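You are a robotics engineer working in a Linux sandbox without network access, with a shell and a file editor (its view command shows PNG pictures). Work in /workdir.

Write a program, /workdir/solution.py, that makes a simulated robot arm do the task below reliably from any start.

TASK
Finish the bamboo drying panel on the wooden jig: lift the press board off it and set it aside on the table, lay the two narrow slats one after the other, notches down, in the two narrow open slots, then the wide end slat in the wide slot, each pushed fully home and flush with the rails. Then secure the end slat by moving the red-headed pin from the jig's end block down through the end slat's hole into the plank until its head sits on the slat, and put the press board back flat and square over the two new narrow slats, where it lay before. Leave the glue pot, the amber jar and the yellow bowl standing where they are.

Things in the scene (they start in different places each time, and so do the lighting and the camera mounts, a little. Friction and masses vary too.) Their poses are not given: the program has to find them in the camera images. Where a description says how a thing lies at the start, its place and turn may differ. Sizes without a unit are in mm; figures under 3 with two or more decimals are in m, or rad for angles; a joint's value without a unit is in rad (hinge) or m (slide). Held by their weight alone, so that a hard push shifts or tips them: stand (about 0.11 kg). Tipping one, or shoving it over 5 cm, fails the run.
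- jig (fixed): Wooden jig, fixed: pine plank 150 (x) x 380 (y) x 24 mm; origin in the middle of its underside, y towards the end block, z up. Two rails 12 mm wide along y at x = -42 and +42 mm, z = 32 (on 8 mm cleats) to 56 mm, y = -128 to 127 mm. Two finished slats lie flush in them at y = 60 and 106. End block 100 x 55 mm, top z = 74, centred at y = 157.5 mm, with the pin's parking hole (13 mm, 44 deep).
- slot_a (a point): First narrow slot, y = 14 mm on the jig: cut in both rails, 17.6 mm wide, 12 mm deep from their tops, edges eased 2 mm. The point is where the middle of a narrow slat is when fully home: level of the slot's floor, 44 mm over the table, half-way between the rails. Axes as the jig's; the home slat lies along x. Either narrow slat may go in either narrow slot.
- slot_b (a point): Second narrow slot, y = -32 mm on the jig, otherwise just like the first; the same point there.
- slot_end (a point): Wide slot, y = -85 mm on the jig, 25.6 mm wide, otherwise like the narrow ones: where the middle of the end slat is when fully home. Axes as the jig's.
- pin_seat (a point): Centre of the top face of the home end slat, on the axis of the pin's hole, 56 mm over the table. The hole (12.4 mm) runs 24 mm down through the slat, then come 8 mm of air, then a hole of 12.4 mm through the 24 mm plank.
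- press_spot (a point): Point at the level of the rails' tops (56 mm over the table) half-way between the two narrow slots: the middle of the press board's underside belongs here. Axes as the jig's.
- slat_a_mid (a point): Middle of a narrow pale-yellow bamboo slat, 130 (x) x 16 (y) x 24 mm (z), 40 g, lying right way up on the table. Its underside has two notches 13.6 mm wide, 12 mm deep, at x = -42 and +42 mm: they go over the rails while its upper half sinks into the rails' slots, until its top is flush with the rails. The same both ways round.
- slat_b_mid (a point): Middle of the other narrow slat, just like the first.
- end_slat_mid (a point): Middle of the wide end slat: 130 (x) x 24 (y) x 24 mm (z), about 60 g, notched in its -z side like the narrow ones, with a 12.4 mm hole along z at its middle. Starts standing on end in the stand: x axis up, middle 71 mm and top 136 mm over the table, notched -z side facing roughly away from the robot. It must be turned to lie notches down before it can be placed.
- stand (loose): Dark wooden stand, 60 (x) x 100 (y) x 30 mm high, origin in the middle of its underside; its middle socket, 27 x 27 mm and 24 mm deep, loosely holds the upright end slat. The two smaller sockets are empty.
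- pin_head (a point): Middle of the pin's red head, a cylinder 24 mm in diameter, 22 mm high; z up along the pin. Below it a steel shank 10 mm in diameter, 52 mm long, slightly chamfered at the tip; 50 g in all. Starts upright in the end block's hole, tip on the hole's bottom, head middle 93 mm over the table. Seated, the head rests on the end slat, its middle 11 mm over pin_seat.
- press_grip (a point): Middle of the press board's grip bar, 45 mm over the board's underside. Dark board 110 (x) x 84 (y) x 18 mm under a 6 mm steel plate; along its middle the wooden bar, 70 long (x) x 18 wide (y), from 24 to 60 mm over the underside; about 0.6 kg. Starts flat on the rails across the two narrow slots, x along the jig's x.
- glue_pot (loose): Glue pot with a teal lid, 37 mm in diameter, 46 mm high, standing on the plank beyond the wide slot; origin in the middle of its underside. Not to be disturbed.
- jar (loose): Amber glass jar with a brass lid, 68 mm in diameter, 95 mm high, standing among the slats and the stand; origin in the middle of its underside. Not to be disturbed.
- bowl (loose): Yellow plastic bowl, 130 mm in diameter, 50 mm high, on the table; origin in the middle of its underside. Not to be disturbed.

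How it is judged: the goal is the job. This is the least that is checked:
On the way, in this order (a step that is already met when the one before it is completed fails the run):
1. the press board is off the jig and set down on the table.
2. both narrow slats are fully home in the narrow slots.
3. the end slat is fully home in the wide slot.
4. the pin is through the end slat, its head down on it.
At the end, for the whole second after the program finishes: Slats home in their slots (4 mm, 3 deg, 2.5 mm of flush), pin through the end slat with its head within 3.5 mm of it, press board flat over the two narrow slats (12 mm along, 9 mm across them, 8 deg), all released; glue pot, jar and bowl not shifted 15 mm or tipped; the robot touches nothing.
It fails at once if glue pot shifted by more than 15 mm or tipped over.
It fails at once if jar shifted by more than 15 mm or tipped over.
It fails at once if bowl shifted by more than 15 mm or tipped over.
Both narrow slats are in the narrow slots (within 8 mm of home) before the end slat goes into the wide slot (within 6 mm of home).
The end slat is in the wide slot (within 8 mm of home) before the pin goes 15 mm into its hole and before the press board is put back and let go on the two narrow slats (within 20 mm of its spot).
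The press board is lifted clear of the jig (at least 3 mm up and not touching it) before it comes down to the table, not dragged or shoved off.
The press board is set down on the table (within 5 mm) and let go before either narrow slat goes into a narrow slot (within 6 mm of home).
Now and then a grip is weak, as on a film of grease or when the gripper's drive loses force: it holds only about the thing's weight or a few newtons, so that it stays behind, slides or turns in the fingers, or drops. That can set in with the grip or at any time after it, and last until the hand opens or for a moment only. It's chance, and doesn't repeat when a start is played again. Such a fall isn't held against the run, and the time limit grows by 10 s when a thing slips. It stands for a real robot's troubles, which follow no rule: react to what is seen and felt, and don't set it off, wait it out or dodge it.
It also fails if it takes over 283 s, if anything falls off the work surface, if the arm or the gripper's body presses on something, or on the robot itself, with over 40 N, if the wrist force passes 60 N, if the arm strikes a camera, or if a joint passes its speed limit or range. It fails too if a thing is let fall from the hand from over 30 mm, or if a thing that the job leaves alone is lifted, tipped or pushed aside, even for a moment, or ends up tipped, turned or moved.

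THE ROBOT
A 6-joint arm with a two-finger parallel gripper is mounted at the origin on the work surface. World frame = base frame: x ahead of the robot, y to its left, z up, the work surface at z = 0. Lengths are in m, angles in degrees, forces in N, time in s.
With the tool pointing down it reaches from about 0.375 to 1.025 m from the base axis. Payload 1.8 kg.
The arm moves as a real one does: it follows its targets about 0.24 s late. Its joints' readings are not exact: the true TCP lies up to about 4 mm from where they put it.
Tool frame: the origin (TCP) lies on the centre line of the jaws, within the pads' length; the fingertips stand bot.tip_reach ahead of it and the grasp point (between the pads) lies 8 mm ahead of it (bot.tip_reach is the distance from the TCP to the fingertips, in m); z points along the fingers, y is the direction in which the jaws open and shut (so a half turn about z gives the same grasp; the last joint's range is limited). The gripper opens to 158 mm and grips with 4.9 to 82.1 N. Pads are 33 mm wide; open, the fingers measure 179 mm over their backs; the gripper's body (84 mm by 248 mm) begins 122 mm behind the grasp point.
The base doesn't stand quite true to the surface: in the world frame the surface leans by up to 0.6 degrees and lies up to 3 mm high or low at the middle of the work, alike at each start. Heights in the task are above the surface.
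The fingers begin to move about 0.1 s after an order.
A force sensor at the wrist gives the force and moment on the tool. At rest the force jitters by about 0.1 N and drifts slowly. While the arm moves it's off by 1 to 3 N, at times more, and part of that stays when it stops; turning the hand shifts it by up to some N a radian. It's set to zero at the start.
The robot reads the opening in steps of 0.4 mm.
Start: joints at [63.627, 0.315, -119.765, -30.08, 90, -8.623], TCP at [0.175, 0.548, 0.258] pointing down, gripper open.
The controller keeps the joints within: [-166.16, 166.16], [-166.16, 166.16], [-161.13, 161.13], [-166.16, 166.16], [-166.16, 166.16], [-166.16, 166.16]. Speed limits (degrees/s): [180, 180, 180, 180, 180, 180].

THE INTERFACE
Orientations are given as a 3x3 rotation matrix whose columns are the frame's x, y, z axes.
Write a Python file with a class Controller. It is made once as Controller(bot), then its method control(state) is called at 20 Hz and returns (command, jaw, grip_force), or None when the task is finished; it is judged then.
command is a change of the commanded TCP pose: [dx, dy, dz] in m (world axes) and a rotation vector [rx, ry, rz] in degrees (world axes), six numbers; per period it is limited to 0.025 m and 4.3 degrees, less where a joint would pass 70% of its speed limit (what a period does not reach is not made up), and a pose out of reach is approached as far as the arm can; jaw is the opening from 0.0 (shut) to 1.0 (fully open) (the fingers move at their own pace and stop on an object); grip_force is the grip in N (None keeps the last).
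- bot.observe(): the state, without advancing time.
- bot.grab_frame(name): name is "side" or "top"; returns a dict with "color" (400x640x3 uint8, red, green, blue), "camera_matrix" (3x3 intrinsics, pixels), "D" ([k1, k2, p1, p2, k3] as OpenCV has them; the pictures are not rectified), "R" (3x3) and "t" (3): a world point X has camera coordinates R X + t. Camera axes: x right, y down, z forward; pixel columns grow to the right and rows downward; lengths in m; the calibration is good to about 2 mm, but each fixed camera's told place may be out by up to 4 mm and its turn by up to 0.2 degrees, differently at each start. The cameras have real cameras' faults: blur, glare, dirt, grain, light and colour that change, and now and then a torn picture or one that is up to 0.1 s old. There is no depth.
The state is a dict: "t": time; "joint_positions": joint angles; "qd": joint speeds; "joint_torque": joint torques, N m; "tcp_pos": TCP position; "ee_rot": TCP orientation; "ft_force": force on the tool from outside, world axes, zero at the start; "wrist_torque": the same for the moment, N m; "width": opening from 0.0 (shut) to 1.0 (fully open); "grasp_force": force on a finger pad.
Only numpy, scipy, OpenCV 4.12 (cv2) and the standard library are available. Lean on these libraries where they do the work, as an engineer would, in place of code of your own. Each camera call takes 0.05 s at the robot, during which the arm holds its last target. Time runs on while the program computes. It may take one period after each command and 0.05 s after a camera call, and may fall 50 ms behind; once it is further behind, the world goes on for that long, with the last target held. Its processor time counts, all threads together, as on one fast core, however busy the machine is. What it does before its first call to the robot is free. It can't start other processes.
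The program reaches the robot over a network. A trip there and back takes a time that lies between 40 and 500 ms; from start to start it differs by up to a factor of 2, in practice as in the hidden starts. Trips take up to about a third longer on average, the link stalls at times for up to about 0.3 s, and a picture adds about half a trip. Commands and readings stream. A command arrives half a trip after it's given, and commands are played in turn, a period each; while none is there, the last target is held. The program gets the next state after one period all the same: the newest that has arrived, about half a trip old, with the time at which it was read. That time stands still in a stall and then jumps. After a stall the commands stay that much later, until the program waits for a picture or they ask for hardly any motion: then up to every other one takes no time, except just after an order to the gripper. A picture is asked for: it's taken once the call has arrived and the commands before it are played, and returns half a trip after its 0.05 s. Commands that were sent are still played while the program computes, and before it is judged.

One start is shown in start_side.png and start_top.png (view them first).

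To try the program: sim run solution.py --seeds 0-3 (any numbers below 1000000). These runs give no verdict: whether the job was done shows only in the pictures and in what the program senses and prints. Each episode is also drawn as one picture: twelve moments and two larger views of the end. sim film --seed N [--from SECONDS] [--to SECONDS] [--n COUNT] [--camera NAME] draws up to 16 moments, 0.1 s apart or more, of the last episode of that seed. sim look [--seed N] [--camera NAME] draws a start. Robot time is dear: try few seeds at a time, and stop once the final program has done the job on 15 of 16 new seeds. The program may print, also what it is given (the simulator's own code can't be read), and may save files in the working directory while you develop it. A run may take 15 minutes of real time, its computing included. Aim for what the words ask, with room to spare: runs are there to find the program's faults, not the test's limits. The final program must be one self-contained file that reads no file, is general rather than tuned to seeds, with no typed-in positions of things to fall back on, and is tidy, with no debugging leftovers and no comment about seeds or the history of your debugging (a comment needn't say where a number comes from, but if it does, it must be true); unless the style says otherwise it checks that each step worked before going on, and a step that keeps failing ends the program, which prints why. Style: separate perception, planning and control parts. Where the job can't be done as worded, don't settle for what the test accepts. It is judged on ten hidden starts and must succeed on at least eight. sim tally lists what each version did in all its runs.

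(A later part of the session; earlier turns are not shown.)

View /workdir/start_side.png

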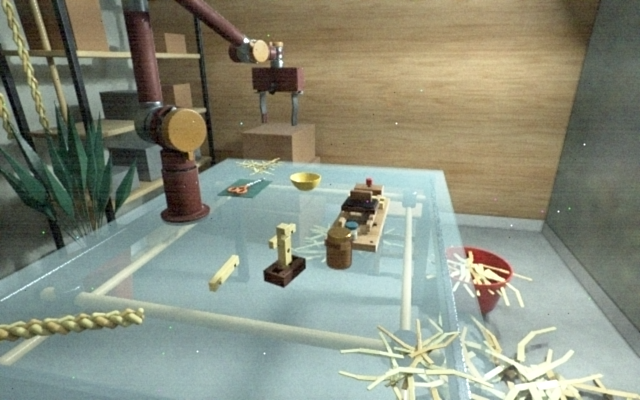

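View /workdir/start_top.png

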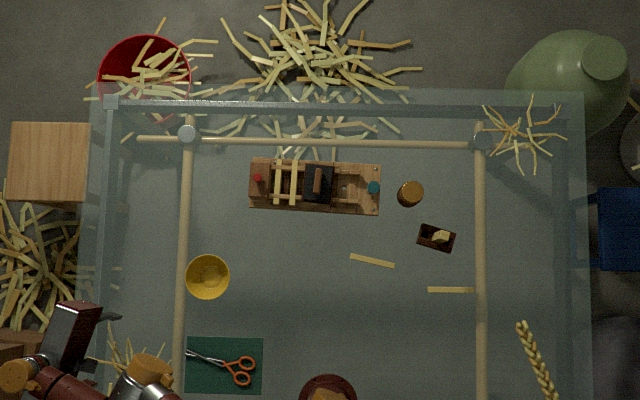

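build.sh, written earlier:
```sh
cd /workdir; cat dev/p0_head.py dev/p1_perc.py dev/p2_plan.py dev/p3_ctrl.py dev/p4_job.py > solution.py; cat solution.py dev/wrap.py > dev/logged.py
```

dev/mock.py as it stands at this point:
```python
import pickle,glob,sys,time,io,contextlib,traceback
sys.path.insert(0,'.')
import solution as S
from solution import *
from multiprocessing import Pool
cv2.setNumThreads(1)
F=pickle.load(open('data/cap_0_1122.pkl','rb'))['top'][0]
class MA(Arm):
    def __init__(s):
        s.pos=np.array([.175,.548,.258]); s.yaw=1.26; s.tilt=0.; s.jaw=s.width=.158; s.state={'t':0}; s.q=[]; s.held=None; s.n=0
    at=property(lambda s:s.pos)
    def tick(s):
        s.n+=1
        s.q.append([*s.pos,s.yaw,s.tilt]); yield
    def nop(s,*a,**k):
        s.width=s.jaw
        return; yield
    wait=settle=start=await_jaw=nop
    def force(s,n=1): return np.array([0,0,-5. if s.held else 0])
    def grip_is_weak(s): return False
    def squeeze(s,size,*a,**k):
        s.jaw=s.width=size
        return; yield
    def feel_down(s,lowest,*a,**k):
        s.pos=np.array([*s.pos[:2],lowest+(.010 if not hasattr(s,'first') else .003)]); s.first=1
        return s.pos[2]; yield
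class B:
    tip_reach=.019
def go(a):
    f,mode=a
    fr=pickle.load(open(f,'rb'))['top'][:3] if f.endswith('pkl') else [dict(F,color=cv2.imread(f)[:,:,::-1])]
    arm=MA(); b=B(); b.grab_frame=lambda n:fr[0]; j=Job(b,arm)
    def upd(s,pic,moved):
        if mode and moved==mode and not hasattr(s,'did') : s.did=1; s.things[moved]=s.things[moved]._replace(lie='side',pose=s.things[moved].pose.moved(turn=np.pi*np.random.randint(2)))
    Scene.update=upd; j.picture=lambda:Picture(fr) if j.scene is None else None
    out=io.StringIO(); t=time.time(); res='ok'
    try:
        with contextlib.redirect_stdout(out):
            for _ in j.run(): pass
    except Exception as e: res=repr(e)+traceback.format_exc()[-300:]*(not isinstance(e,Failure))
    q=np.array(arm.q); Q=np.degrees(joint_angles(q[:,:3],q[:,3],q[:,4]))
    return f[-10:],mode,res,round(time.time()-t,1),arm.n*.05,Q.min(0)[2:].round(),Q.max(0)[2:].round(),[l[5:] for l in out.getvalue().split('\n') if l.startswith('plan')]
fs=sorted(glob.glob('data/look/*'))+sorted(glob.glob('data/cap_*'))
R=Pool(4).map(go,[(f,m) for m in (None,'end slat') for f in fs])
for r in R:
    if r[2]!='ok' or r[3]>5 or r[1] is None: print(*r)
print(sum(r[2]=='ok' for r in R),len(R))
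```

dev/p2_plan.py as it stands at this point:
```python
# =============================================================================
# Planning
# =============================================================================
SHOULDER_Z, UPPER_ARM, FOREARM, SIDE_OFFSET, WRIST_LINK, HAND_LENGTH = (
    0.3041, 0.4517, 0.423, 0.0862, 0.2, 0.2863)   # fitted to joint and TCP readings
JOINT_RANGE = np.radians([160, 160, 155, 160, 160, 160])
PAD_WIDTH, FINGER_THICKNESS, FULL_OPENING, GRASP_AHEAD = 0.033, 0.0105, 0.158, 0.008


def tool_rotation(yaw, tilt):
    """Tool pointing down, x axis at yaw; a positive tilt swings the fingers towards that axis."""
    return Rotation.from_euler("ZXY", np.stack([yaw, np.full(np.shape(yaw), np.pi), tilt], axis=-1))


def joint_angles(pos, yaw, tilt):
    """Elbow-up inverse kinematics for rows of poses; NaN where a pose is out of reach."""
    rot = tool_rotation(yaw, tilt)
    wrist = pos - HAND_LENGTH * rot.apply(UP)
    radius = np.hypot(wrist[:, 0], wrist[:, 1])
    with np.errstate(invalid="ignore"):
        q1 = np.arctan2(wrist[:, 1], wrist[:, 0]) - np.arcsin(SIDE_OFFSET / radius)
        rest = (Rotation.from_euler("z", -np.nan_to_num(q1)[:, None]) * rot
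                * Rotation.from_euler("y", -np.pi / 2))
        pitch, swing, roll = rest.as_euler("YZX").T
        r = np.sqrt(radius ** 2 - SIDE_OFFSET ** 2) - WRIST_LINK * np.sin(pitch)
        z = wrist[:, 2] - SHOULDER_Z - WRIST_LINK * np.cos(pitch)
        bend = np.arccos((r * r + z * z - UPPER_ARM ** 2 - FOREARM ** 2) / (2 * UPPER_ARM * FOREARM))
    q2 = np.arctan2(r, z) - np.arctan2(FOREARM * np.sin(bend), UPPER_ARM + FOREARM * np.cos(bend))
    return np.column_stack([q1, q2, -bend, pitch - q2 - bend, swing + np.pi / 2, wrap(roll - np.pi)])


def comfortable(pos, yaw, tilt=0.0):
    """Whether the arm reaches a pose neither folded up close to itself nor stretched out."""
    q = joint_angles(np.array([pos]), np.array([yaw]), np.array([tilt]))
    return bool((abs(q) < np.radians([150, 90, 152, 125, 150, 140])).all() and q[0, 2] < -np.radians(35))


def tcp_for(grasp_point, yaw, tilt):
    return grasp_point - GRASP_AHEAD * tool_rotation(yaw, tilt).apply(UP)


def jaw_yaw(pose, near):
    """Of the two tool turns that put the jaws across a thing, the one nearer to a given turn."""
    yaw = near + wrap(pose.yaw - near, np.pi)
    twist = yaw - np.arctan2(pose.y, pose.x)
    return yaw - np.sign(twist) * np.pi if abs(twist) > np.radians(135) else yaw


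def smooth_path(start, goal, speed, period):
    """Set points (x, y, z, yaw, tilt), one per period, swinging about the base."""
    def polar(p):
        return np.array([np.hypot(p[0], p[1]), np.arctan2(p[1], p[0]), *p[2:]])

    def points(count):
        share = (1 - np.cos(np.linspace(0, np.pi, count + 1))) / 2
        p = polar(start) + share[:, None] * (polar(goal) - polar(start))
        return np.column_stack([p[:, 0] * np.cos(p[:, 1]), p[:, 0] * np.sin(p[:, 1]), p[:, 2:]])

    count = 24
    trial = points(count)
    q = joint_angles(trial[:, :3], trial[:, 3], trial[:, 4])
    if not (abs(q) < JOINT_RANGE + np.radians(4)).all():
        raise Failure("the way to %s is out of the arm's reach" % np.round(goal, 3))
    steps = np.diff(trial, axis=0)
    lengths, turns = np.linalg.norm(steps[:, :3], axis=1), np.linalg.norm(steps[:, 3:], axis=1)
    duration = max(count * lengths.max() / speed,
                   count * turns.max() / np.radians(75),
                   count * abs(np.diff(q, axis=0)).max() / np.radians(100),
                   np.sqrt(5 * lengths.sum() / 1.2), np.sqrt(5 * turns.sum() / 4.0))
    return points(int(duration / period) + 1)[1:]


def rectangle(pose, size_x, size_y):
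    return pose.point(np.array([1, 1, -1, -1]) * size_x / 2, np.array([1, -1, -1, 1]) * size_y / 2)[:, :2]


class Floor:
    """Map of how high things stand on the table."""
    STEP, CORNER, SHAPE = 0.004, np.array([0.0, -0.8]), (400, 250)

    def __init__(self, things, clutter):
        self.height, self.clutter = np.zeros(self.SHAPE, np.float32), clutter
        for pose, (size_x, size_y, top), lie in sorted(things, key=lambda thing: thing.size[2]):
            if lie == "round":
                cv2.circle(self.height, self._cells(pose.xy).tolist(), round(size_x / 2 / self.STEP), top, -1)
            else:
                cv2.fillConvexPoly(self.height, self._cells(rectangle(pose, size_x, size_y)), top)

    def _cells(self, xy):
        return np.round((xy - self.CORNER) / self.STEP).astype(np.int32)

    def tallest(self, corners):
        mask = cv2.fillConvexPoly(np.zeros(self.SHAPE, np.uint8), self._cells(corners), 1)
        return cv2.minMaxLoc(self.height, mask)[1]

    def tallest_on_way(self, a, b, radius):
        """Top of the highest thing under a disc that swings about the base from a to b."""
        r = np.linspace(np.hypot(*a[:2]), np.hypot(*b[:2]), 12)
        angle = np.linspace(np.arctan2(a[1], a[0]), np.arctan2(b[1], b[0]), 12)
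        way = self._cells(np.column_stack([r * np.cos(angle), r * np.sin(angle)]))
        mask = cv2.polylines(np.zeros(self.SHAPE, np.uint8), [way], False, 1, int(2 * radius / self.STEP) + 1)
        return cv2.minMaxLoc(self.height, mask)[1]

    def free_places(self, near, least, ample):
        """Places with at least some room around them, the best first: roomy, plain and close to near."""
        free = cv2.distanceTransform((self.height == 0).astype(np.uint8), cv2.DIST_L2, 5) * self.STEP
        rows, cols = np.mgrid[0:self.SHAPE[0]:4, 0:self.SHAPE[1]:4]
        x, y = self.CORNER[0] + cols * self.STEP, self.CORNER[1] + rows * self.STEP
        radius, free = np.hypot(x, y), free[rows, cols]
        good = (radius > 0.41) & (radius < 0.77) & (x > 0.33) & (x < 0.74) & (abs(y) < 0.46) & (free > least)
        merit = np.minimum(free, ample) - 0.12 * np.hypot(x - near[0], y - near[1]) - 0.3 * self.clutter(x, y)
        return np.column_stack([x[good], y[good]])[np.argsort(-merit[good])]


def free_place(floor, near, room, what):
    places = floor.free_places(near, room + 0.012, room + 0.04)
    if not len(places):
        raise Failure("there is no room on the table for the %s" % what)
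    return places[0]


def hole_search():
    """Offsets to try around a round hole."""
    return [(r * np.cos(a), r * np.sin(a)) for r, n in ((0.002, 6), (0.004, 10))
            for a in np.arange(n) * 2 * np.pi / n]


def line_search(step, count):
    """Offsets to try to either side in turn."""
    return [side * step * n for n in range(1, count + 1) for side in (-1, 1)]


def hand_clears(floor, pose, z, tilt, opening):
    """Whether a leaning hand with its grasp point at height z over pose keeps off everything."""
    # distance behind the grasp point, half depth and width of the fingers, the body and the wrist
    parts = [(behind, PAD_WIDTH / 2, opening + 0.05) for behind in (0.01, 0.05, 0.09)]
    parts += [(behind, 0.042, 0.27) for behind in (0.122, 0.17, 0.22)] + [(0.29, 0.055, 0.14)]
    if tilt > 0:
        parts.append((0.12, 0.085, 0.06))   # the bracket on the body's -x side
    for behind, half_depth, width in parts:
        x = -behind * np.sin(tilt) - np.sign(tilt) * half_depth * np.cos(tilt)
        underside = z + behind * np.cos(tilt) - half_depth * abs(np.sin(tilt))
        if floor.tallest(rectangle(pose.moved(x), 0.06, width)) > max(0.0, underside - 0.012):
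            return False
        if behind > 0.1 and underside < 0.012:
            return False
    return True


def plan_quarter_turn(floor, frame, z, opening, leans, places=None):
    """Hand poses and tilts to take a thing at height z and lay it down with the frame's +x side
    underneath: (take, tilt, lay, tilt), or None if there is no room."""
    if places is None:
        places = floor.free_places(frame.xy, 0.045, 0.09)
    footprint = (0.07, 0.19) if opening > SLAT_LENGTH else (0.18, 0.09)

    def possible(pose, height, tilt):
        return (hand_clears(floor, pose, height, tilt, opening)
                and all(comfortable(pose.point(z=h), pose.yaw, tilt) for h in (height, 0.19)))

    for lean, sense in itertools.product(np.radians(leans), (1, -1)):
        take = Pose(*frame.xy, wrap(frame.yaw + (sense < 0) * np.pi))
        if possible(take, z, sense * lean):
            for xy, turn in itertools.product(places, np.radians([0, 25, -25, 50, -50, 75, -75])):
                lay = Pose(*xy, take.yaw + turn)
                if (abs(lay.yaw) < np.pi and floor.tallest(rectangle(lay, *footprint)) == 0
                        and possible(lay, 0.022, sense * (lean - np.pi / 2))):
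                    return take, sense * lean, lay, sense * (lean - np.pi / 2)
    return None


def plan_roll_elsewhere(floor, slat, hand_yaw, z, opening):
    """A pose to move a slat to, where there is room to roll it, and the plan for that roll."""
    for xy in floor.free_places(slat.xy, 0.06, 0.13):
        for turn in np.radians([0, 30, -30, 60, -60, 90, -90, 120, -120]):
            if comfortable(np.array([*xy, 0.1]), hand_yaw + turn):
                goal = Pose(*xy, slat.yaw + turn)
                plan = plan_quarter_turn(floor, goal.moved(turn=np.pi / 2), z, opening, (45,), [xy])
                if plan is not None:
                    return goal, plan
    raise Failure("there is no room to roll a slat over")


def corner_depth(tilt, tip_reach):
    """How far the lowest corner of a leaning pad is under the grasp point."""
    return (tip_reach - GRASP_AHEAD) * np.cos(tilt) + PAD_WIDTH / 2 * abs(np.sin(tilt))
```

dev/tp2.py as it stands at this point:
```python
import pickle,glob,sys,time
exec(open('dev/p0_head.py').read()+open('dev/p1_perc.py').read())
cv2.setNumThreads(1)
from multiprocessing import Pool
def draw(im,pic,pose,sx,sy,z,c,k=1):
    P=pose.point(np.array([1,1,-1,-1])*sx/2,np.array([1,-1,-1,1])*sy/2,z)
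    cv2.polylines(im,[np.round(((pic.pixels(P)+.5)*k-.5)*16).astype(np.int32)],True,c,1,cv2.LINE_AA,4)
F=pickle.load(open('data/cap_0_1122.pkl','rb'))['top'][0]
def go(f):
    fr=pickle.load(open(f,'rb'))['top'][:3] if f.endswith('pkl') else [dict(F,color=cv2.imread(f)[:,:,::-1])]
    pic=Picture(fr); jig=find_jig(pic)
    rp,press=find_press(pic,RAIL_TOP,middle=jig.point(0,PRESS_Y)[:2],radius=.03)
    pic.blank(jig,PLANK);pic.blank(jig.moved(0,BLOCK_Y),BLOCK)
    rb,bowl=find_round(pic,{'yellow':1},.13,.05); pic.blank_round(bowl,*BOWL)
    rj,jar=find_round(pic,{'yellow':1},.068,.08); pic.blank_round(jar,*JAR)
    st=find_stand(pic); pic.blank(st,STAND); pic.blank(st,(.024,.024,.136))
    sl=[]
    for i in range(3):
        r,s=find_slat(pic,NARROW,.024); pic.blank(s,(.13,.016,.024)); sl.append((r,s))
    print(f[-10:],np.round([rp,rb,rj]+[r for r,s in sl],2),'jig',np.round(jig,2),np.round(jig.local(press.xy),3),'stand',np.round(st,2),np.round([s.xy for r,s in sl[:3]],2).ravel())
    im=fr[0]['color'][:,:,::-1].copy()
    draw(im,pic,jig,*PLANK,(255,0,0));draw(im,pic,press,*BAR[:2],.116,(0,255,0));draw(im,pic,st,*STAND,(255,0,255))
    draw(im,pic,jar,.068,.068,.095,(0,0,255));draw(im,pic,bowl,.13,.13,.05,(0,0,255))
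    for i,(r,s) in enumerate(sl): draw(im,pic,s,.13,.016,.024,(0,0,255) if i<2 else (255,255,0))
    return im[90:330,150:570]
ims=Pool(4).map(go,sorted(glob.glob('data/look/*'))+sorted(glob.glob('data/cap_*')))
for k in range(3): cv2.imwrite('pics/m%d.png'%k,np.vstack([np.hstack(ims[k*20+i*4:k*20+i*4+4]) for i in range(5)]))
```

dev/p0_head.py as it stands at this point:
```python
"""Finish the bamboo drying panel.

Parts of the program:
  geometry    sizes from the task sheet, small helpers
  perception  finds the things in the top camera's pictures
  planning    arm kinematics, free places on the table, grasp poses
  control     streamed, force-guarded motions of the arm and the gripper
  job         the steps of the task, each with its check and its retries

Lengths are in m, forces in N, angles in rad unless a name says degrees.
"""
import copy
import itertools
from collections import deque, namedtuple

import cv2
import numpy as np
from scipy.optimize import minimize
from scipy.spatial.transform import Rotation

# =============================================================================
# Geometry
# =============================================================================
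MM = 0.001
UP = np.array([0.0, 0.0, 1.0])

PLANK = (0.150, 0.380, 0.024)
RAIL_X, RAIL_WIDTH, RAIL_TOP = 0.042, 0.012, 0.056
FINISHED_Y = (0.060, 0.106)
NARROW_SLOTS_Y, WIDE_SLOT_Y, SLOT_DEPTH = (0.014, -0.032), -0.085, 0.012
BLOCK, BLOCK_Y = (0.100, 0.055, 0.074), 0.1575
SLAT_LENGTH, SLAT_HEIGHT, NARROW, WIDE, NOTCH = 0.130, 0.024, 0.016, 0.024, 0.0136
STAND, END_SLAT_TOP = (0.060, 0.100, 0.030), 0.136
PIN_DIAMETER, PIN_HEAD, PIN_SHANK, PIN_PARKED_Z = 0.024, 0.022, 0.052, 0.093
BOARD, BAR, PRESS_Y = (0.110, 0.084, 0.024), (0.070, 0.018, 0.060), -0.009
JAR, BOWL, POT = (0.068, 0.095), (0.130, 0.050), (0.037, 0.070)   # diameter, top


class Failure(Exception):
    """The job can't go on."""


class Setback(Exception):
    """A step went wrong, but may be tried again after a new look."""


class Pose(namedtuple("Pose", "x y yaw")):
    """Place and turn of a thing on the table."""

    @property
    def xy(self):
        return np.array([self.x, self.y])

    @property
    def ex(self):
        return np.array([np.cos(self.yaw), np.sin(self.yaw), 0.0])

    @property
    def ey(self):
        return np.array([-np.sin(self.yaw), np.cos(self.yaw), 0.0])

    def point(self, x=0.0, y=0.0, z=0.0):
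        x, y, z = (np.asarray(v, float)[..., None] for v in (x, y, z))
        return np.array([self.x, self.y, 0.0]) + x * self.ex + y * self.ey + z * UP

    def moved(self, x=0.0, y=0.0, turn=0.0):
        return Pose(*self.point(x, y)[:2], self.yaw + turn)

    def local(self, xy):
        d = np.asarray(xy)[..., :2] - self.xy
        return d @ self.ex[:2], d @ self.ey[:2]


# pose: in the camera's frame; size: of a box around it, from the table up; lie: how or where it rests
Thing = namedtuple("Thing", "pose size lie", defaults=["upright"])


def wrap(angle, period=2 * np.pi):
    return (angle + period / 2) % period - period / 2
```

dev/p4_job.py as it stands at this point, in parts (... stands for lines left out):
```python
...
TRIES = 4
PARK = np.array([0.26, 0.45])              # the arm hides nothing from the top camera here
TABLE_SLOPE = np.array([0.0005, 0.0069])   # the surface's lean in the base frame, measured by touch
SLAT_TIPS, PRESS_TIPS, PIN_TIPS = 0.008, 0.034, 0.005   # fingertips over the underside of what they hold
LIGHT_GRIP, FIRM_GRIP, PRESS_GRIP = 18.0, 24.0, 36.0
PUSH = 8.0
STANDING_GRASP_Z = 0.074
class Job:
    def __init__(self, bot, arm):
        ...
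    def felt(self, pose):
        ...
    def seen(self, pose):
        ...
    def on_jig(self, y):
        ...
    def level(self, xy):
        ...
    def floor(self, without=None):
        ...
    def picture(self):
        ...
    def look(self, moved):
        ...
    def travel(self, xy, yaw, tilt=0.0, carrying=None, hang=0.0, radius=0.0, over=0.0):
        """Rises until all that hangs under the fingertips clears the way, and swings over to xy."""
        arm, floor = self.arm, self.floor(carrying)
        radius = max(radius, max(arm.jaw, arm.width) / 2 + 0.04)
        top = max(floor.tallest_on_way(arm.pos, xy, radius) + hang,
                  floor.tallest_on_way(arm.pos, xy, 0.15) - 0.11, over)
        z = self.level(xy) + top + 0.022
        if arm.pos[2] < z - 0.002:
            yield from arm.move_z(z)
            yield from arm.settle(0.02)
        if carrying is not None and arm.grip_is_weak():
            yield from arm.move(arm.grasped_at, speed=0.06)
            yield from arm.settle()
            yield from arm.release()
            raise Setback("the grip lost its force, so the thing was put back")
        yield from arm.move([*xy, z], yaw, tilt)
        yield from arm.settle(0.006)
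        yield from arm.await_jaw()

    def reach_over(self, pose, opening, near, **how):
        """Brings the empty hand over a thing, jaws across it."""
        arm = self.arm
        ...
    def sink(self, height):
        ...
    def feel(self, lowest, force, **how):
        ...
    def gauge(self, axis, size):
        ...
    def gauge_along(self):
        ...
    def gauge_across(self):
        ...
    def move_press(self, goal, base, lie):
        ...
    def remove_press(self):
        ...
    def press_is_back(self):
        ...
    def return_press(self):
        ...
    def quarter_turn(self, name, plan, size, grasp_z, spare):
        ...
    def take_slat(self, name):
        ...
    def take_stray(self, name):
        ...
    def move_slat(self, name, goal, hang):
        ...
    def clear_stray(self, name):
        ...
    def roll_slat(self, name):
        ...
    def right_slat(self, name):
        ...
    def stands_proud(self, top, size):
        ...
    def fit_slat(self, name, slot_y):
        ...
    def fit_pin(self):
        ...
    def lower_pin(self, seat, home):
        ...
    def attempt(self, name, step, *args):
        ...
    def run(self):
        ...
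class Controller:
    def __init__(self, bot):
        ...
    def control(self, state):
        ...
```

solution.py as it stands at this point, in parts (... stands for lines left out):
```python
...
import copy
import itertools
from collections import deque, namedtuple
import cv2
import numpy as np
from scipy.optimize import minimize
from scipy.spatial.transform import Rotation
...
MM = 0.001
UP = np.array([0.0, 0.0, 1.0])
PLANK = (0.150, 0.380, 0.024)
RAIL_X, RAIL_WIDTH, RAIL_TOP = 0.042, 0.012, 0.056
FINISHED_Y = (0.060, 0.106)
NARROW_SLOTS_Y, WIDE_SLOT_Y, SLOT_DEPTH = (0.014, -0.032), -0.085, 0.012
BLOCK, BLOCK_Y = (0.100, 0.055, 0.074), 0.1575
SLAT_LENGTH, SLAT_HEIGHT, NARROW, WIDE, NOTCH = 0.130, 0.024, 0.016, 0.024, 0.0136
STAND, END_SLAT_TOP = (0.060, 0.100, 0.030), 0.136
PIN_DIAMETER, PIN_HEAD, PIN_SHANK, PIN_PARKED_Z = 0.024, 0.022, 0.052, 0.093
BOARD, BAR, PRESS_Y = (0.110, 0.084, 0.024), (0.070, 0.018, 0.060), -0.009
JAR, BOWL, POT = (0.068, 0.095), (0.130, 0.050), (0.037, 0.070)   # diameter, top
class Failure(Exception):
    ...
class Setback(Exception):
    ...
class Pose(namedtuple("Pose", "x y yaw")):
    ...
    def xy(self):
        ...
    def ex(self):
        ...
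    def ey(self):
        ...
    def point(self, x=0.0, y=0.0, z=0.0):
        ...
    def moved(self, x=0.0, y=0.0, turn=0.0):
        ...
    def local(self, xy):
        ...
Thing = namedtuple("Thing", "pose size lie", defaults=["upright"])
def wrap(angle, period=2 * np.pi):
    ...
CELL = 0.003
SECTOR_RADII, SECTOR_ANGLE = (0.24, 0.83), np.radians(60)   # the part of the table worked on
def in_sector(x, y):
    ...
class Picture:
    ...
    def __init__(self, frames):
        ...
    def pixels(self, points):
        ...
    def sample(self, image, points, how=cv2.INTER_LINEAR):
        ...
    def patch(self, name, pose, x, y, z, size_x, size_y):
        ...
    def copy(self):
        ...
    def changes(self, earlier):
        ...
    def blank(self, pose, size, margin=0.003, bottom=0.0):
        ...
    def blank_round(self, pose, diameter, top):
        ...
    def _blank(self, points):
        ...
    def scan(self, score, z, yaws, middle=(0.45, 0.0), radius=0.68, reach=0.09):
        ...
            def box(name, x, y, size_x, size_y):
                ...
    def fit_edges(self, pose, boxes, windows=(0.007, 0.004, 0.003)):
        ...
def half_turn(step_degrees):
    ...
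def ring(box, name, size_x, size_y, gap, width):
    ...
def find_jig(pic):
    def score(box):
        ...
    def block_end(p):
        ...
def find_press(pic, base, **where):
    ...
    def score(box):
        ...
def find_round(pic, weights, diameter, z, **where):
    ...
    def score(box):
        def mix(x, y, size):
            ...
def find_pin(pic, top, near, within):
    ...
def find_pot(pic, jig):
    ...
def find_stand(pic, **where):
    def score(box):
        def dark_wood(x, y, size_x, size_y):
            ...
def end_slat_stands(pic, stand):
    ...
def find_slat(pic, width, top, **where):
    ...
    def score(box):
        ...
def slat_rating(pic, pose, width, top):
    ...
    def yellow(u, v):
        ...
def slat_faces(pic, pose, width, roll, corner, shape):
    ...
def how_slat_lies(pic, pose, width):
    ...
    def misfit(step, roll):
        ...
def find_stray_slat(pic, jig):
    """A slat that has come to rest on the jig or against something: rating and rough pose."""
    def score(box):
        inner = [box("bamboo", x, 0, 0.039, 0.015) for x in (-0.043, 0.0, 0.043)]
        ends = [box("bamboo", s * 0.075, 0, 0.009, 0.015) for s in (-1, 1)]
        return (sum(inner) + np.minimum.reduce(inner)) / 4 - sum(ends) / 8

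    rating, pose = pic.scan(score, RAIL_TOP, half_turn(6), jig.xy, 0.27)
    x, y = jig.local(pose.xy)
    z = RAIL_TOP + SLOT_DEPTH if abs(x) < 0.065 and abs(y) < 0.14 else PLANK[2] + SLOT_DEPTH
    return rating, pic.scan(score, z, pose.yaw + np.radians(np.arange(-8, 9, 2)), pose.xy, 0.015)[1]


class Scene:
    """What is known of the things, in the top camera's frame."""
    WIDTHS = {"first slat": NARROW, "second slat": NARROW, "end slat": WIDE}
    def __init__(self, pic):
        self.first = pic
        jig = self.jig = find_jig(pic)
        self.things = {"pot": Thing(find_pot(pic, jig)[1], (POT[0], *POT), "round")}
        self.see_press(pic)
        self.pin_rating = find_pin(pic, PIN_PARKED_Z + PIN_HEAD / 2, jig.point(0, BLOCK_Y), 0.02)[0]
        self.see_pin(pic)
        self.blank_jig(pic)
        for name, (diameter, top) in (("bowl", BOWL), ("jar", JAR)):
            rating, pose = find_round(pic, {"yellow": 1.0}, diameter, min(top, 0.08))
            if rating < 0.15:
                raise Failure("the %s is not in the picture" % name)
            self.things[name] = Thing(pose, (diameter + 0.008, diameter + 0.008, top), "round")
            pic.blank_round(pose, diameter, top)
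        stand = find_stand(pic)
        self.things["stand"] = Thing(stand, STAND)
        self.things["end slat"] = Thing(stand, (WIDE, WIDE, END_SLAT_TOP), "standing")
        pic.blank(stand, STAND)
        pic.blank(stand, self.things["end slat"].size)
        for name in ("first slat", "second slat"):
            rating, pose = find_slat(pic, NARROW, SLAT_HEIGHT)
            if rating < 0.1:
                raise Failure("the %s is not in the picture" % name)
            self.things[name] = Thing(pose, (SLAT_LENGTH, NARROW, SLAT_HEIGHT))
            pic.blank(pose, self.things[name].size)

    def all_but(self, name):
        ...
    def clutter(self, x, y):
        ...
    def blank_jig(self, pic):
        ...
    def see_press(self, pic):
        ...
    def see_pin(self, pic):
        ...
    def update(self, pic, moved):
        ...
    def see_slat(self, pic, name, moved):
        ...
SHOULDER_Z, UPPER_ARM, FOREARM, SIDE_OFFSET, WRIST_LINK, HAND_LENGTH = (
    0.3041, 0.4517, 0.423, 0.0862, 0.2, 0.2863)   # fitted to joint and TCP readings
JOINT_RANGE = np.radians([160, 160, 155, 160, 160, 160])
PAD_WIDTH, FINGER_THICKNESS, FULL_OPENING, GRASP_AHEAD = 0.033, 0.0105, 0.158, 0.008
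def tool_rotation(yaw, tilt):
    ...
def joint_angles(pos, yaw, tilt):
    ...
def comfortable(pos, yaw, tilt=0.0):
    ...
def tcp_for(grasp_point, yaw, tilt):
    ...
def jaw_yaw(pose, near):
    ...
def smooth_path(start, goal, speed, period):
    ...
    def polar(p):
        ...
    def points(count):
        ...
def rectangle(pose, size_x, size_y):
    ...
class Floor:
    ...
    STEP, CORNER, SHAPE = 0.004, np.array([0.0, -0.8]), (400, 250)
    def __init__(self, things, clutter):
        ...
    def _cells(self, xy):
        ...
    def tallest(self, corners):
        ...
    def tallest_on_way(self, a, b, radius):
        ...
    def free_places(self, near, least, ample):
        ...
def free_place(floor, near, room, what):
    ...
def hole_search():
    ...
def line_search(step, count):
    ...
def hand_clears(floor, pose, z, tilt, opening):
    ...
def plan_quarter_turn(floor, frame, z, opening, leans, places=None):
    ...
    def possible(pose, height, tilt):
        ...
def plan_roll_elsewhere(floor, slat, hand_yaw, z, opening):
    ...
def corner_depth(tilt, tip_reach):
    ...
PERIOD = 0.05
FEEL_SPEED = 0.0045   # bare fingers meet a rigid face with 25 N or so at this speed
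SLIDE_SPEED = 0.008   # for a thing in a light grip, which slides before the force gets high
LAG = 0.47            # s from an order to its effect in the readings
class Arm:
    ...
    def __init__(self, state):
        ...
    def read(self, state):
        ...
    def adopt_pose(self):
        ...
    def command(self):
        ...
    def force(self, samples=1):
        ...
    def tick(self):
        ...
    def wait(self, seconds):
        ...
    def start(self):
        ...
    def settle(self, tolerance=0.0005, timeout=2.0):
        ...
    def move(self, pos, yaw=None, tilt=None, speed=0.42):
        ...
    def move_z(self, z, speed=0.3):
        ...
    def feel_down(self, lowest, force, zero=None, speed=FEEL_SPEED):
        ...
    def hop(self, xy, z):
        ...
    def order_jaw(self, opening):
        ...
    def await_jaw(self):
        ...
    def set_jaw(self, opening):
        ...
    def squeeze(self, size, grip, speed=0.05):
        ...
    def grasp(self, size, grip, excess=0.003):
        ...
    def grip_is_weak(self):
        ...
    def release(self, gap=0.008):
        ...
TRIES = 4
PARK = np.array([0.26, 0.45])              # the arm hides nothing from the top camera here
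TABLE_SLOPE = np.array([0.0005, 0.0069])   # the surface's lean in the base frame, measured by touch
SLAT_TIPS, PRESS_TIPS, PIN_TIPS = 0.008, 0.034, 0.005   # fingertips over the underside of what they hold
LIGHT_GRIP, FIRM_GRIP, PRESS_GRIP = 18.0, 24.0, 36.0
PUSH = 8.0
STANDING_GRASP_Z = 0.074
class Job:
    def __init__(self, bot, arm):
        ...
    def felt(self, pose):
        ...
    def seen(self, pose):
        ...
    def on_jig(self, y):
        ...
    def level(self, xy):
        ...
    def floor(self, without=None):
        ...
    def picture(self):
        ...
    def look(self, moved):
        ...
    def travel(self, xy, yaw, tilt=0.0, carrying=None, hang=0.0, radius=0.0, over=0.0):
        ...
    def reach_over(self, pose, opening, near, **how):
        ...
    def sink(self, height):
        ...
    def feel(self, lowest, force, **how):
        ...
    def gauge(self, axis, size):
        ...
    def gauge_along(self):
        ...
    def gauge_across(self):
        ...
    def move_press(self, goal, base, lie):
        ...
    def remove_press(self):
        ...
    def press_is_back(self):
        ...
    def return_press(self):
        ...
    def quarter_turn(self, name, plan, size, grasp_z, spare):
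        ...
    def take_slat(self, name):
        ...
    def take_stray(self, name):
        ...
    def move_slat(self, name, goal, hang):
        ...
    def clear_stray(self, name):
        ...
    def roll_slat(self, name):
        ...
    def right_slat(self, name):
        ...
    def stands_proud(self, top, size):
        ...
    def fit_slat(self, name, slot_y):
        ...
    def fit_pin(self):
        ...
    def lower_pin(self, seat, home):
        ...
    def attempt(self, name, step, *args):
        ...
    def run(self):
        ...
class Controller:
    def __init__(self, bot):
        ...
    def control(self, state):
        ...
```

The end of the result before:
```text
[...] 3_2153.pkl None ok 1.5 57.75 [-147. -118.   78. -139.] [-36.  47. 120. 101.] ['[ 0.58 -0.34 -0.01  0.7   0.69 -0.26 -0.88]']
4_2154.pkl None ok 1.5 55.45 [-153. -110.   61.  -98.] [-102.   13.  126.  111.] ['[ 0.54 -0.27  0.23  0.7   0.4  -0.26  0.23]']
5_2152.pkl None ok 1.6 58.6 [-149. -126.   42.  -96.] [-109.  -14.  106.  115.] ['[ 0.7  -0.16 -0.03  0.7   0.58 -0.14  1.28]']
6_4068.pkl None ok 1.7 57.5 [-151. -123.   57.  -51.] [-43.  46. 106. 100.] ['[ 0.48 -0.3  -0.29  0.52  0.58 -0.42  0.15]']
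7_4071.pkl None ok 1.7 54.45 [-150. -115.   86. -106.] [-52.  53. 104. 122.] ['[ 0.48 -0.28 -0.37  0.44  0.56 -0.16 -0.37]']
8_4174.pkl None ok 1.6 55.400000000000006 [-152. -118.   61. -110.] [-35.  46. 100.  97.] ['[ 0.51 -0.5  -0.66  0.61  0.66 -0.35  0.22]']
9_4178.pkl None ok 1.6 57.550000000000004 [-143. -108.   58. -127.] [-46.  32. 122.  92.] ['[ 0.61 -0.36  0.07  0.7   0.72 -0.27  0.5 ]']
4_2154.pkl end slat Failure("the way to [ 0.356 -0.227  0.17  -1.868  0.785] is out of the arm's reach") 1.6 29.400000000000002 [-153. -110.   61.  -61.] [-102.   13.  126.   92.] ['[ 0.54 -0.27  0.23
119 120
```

```bash
cd /workdir; python3 - <<'E'
s=open('dev/p2_plan.py').read()
s=s.replace('''            return False
    return True
''','''            return False
    q = joint_angles(np.array([pose.point(z=z)]), np.array([pose.yaw]), np.array([tilt]))[0]
    if np.isnan(q).any():
        return False
    reach = UPPER_ARM * np.sin(q[1]) + FOREARM * np.sin(q[1] - q[2])
    height = SHOULDER_Z + UPPER_ARM * np.cos(q[1]) + FOREARM * np.cos(q[1] - q[2])
    forearm_end = Pose(0.0, 0.0, q[0]).moved(reach, SIDE_OFFSET / 2)
    return floor.tallest(rectangle(forearm_end, 0.14, 0.24)) < height - 0.065
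''').replace('raise Failure("the way to','raise OutOfReach("the way to')
open('dev/p2_plan.py','w').write(s)
s=open('dev/p0_head.py').read()
s=s.replace('''class Setback''','''class OutOfReach(Failure):
    """A path leaves the arm's range."""


class Setback''')
open('dev/p0_head.py','w').write(s)
s=open('dev/p4_job.py').read()
s=s.replace('''        yield from arm.move([*xy, z], yaw, tilt)
''','''        try:
            yield from arm.move([*xy, z], yaw, tilt)
        except OutOfReach:   # go with the hand upright, and lean it on arrival
            yield from arm.move(arm.pos, tilt=0.0)
            yield from arm.move([*xy, z], yaw)
            yield from arm.move([*xy, z], tilt=tilt)
''')
open('dev/p4_job.py','w').write(s)
E
sh dev/build.sh; python3 dev/mock.py | grep -v 'None ok'| cut -c1-200
cp dev/logged.py dev/roll.py; cat >> dev/roll.py <<'E'

def _run(self):
    yield from self.arm.start()
    self.scene = Scene(self.picture()); self.things=self.scene.things
    yield from self.gauge_along()
    yield from self.attempt('press',self.remove_press)
    yield from self.gauge_across()
    yield from self.attempt('end slat',self.right_slat,'end slat')
    for name in ('first slat','end slat'):
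        print('FORCE',name,self.arm.state['t'])
        yield from self.attempt(name,self.roll_slat,name)
        yield from self.look(name)
        print('RIGHT',self.arm.state['t'])
        yield from self.attempt(name,self.right_slat,name)
Job.run=_run
E
sim run dev/roll.py --seeds 1 > /tmp/r.txt & sim run dev/logged.py --seeds 10-15 > /tmp/n.txt; wait; cat /tmp/r.txt /tmp/n.txt | sed 's/np.float64//g' | grep -v '^    pin [ph][ao]\|lies upright False\|^    == '
```

```text
ok/111.png end slat OutOfReach("the way to [ 0.336 -0.368  0.047  3.134  0.   ] is out of the arm's reach") 1.4 27.950000000000003 [-153.  -95.   31. -109.] [-113.  -10.  114.    6.] ['[ 0.62 -0.29  0
119 120
seed 1: ran (141.34 s, 3.49 s of it while the program computed)
  peaks (forces smoothed over 0.04 s; joint_speed as a share of its limit): {'wrist_N': 14.83, 'joint_speed': 0.53}
  printed:
    press down None 6.670833801960885
    shift [ 0.00306705 -0.01055836] 0.0001510093581621047
    end slat lies standing False
    plan [ 0.61 -0.34  0.42  0.7   0.69 -0.22 -0.01]
    laid -0.00046962206498282755
    end slat table 0.19 [ 0.694 -0.213  0.006]
    lies [(8.22), (10.21), (8.5), (9.61)]
    FORCE first slat 54.2333
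    plan [ 0.44 -0.11 -0.41 -0.79  0.45 -0.11  0.9 ]
    laid 0.0009919141519404324
    first slat table 0.3 [ 0.449 -0.096 -0.659]
    lies [(14.25), (2.64), (13.78), (14.29)]
    RIGHT 74.4917
    first slat lies side False
    plan [ 0.45 -0.1   0.91  0.79  0.45 -0.1   1.35]
    laid 4.968465378417733e-05
    first slat table 0.3 [ 0.442 -0.1   -0.218]
    lies [(1.49), (12.26), (1.62), (11.42)]
    FORCE end slat 94.6667
    plan [ 0.7  -0.22  1.58  0.79  0.7  -0.24  0.27]
    laid 0.0012865323212355381
    end slat table 0.28 [ 0.692 -0.231 -1.296]
    lies [(16.45), (21.09), (12.5), (4.06)]
    RIGHT 116.625
    end slat lies side False
    plan [ 0.7  -0.24  0.27 -0.79  0.69 -0.22  1.15]
    laid 0.0010633989424134807
    end slat table 0.19 [ 0.699 -0.207 -0.416]
    lies [(8.21), (9.45), (8.22), (9.49)]
    log 218087
seed 1 drawn, picture: /workdir/pics/film_34_1.png
1 run
seed 10: ran (155.06 s, 2.26 s of it while the program computed)
  peaks (forces smoothed over 0.04 s; joint_speed as a share of its limit): {'wrist_N': 29.92, 'joint_speed': 0.51}
  printed:
    press down None 7.184839276285024
    shift [ 0.00054018 -0.00196762] 0.0002030069715995772
    end slat lies standing False
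    plan [ 0.6  -0.25 -0.47  0.52  0.69 -0.34  0.84]
    laid 0.0009313895138045765
    end slat table 0.29 [ 0.686 -0.336  0.848]
    lies [(4.74), (7.31), (5.95), (8.92)]
    first slat try 0.0 0.0 10.3 [0.  0.4]
    first slat try -0.0014 0.0 0.1 [-0.8  0.2]
    pushed 0.3
    second slat try 0.0 0.0 0.2 [1.5 0.2]
    pushed 0.3
    end slat try 0.0 0.0 0.2 [0.5 0.1]
    pushed 0.3
    pin try 0.0 [1.2 0. ]
    pushed 0.4
    press at -0.18141869707202482 -0.015563268173584761 2.515374509892455
    press down None 7.140307396279094
    press at 0.0005670157704292785 0.000343730677007115 0.2751804828786003
    The panel is finished.
    log 178321
seed 11: ran (152.77 s, 2.51 s of it while the program computed)
  peaks (forces smoothed over 0.04 s; joint_speed as a share of its limit): {'wrist_N': 34.18, 'joint_speed': 0.55}
  printed:
    press down None 4.6374973884096145
    shift [ 0.00562431 -0.00125279] 0.00029178762868203173
    end slat lies standing False
    plan [ 0.58 -0.2  -0.34  0.52  0.69 -0.26  0.54]
    laid -0.00042513383947039365
    end slat table 0.2 [ 0.683 -0.256  0.549]
    lies [(2.35), (3.83), (2.77), (4.32)]
    first slat try 0.0 0.0 0.3 [ 0.5 -0. ]
    pushed 0.3
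    second slat try 0.0 0.0 10.3 [0.4 0. ]
    second slat try -0.0014 0.0 0.4 [-0.2 -0.2]
    pushed 0.4
    end slat try 0.0 0.0 0.4 [ 1.2 -0.1]
    pushed 0.4
    pin try 0.1 [ 0.6 -0.1]
    pushed 0.5
    press at 0.18727311076911918 -0.006465768690035038 -1.413132528465782
    press down None 4.498713407480407
    press at 0.0019000062337711657 0.0009022127178304728 0.48990079850108315
    The panel is finished.
    log 235141
seed 12: ran (151.0 s, 2.33 s of it while the program computed)
  peaks (forces smoothed over 0.04 s; joint_speed as a share of its limit): {'wrist_N': 18.94, 'joint_speed': 0.54}
  printed:
    press down None 6.002961645585635
    shift [-5.16097069e-05 -5.19234886e-03] 0.00011272228853905636
    end slat lies standing False
    plan [ 0.59 -0.29  0.2   0.7   0.59 -0.14  0.2 ]
    laid -0.00047673438416017885
    end slat table 0.31 [ 0.591 -0.14   0.214]
    lies [(1.97), (5.08), (2.27), (4.98)]
    first slat try 0.0 0.0 2.7 [-0.1  0.2]
    pushed 0.3
    second slat try 0.0 0.0 0.2 [0.9 0.2]
    pushed 0.4
    end slat try 0.0 0.0 0.1 [0.4 0.1]
    pushed 0.4
    pin try 0.1 [1.  0.2]
    pushed 0.4
    press at -0.18584513081232162 -0.06384840849399552 -1.8831941550437774
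    press down None 6.02440356277909
    press at 0.0002436428871847176 4.205094184945575e-05 0.3670104655870099
    The panel is finished.
    log 24762
seed 13: ran (171.53 s, 2.4 s of it while the program computed)
  peaks (forces smoothed over 0.04 s; joint_speed as a share of its limit): {'wrist_N': 19.66, 'joint_speed': 0.54}
  printed:
    press down None 6.5418259082020125
    shift [-0.00247707 -0.00434943] 0.00013737774425118948
    end slat lies standing False
    plan [ 0.54 -0.41  0.62  0.7   0.67 -0.35  0.62]
    laid -0.0007235865608044463
    end slat table 0.3 [ 0.676 -0.351  0.656]
    lies [(3.82), (8.09), (5.58), (8.33)]
    first slat try 0.0 0.0 0.1 [0.6 0.1]
    pushed 0.3
    second slat try 0.0 0.0 0.1 [0.7 0.1]
    pushed 0.4
    end slat try 0.0 0.0 0.2 [0.7 0.1]
    pushed 0.4
    pin try 0.1 [1.  0.4]
    pushed 0.4
    press at -0.18413195784497036 -0.034056425959812696 -2.1605410466316717
    press down None 6.55325637348446
    press at 0.0009456153662474801 -0.0004062320946833047 0.767086029036805
    The panel is finished.
    log 147411
seed 14: ran (199.61 s, 3.08 s of it while the program computed)
  peaks (forces smoothed over 0.04 s; joint_speed as a share of its limit): {'wrist_N': 14.02, 'joint_speed': 0.54}
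  printed:
    press down None 5.031877481436855
    shift [ 0.00289981 -0.00648735] 0.00014625548670402916
    end slat lies standing False
    plan [ 0.67 -0.27 -0.86  0.7   0.61 -0.16  0.01]
    laid 0.0028312703379682405
    end slat table 0.33 [ 0.597 -0.155  0.022]
    lies [(8.31), (13.34), (8.43), (14.32)]
    Setback with the first slat at 65 s: the grip lost its force, so the thing was put back.
    first slat table 0.34 [ 0.467 -0.243 -0.212]
    lies [(8.55), (24.12), (9.27), (22.76)]
    Setback with the first slat at 78 s: the thing has left the fingers.
    first slat table 0.34 [ 0.467 -0.242 -0.194]
    lies [(6.55), (21.16), (7.27), (20.55)]
    first slat try 0.0 0.0 0.1 [1.6 0. ]
    pushed 0.3
    second slat try 0.0 0.0 0.3 [ 1.9 -0. ]
    pushed 0.3
    end slat try 0.0 0.0 0.0 [ 0.7 -0. ]
    pushed 0.4
    pin try 0.1 [ 0.6 -0.3]
    pushed 0.4
    press at -0.1836884845423915 -0.024068348605995358 1.497798539363632
    press down None 5.271631567727813
    press at 0.0008380025068828872 -8.929668326176937e-05 0.33601823699994493
    The panel is finished.
    log 107549
seed 15: ran (153.3 s, 2.27 s of it while the program computed)
  peaks (forces smoothed over 0.04 s; joint_speed as a share of its limit): {'wrist_N': 28.62, 'joint_speed': 0.54}
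  printed:
    press down None 5.82995617914292
    shift [ 0.00261866 -0.00512959] 0.00013493478332647635
    end slat lies standing False
    plan [ 0.55 -0.3   0.55  0.7   0.43 -0.21  1.42]
    laid -0.0022050924301106646
    end slat table 0.29 [ 0.432 -0.205  1.421]
    lies [(2.29), (6.63), (2.56), (7.07)]
    first slat try 0.0 0.0 0.2 [1.3 0.2]
    pushed 0.4
    second slat try 0.0 0.0 0.1 [0.4 0.1]
    pushed 0.4
    end slat try 0.0 0.0 0.3 [-0.1  0. ]
    pushed 0.5
    pin try 0.2 [0.9 0.6]
    pushed 0.6
    press at 0.18327648716330439 -0.08330664787967217 -0.042053552281830914
    press down None 6.133578210896209
    press at 0.0008267848635324787 9.0597330715778e-06 0.8781793966417549
    The panel is finished.
    log 158062
seed 10 drawn, picture: /workdir/pics/film_40_10.png
seed 11 drawn, picture: /workdir/pics/film_40_11.png
seed 12 drawn, picture: /workdir/pics/film_40_12.png
seed 13 drawn, picture: /workdir/pics/film_40_13.png
seed 14 drawn, picture: /workdir/pics/film_40_14.png
seed 15 drawn, picture: /workdir/pics/film_40_15.png
6 run
```

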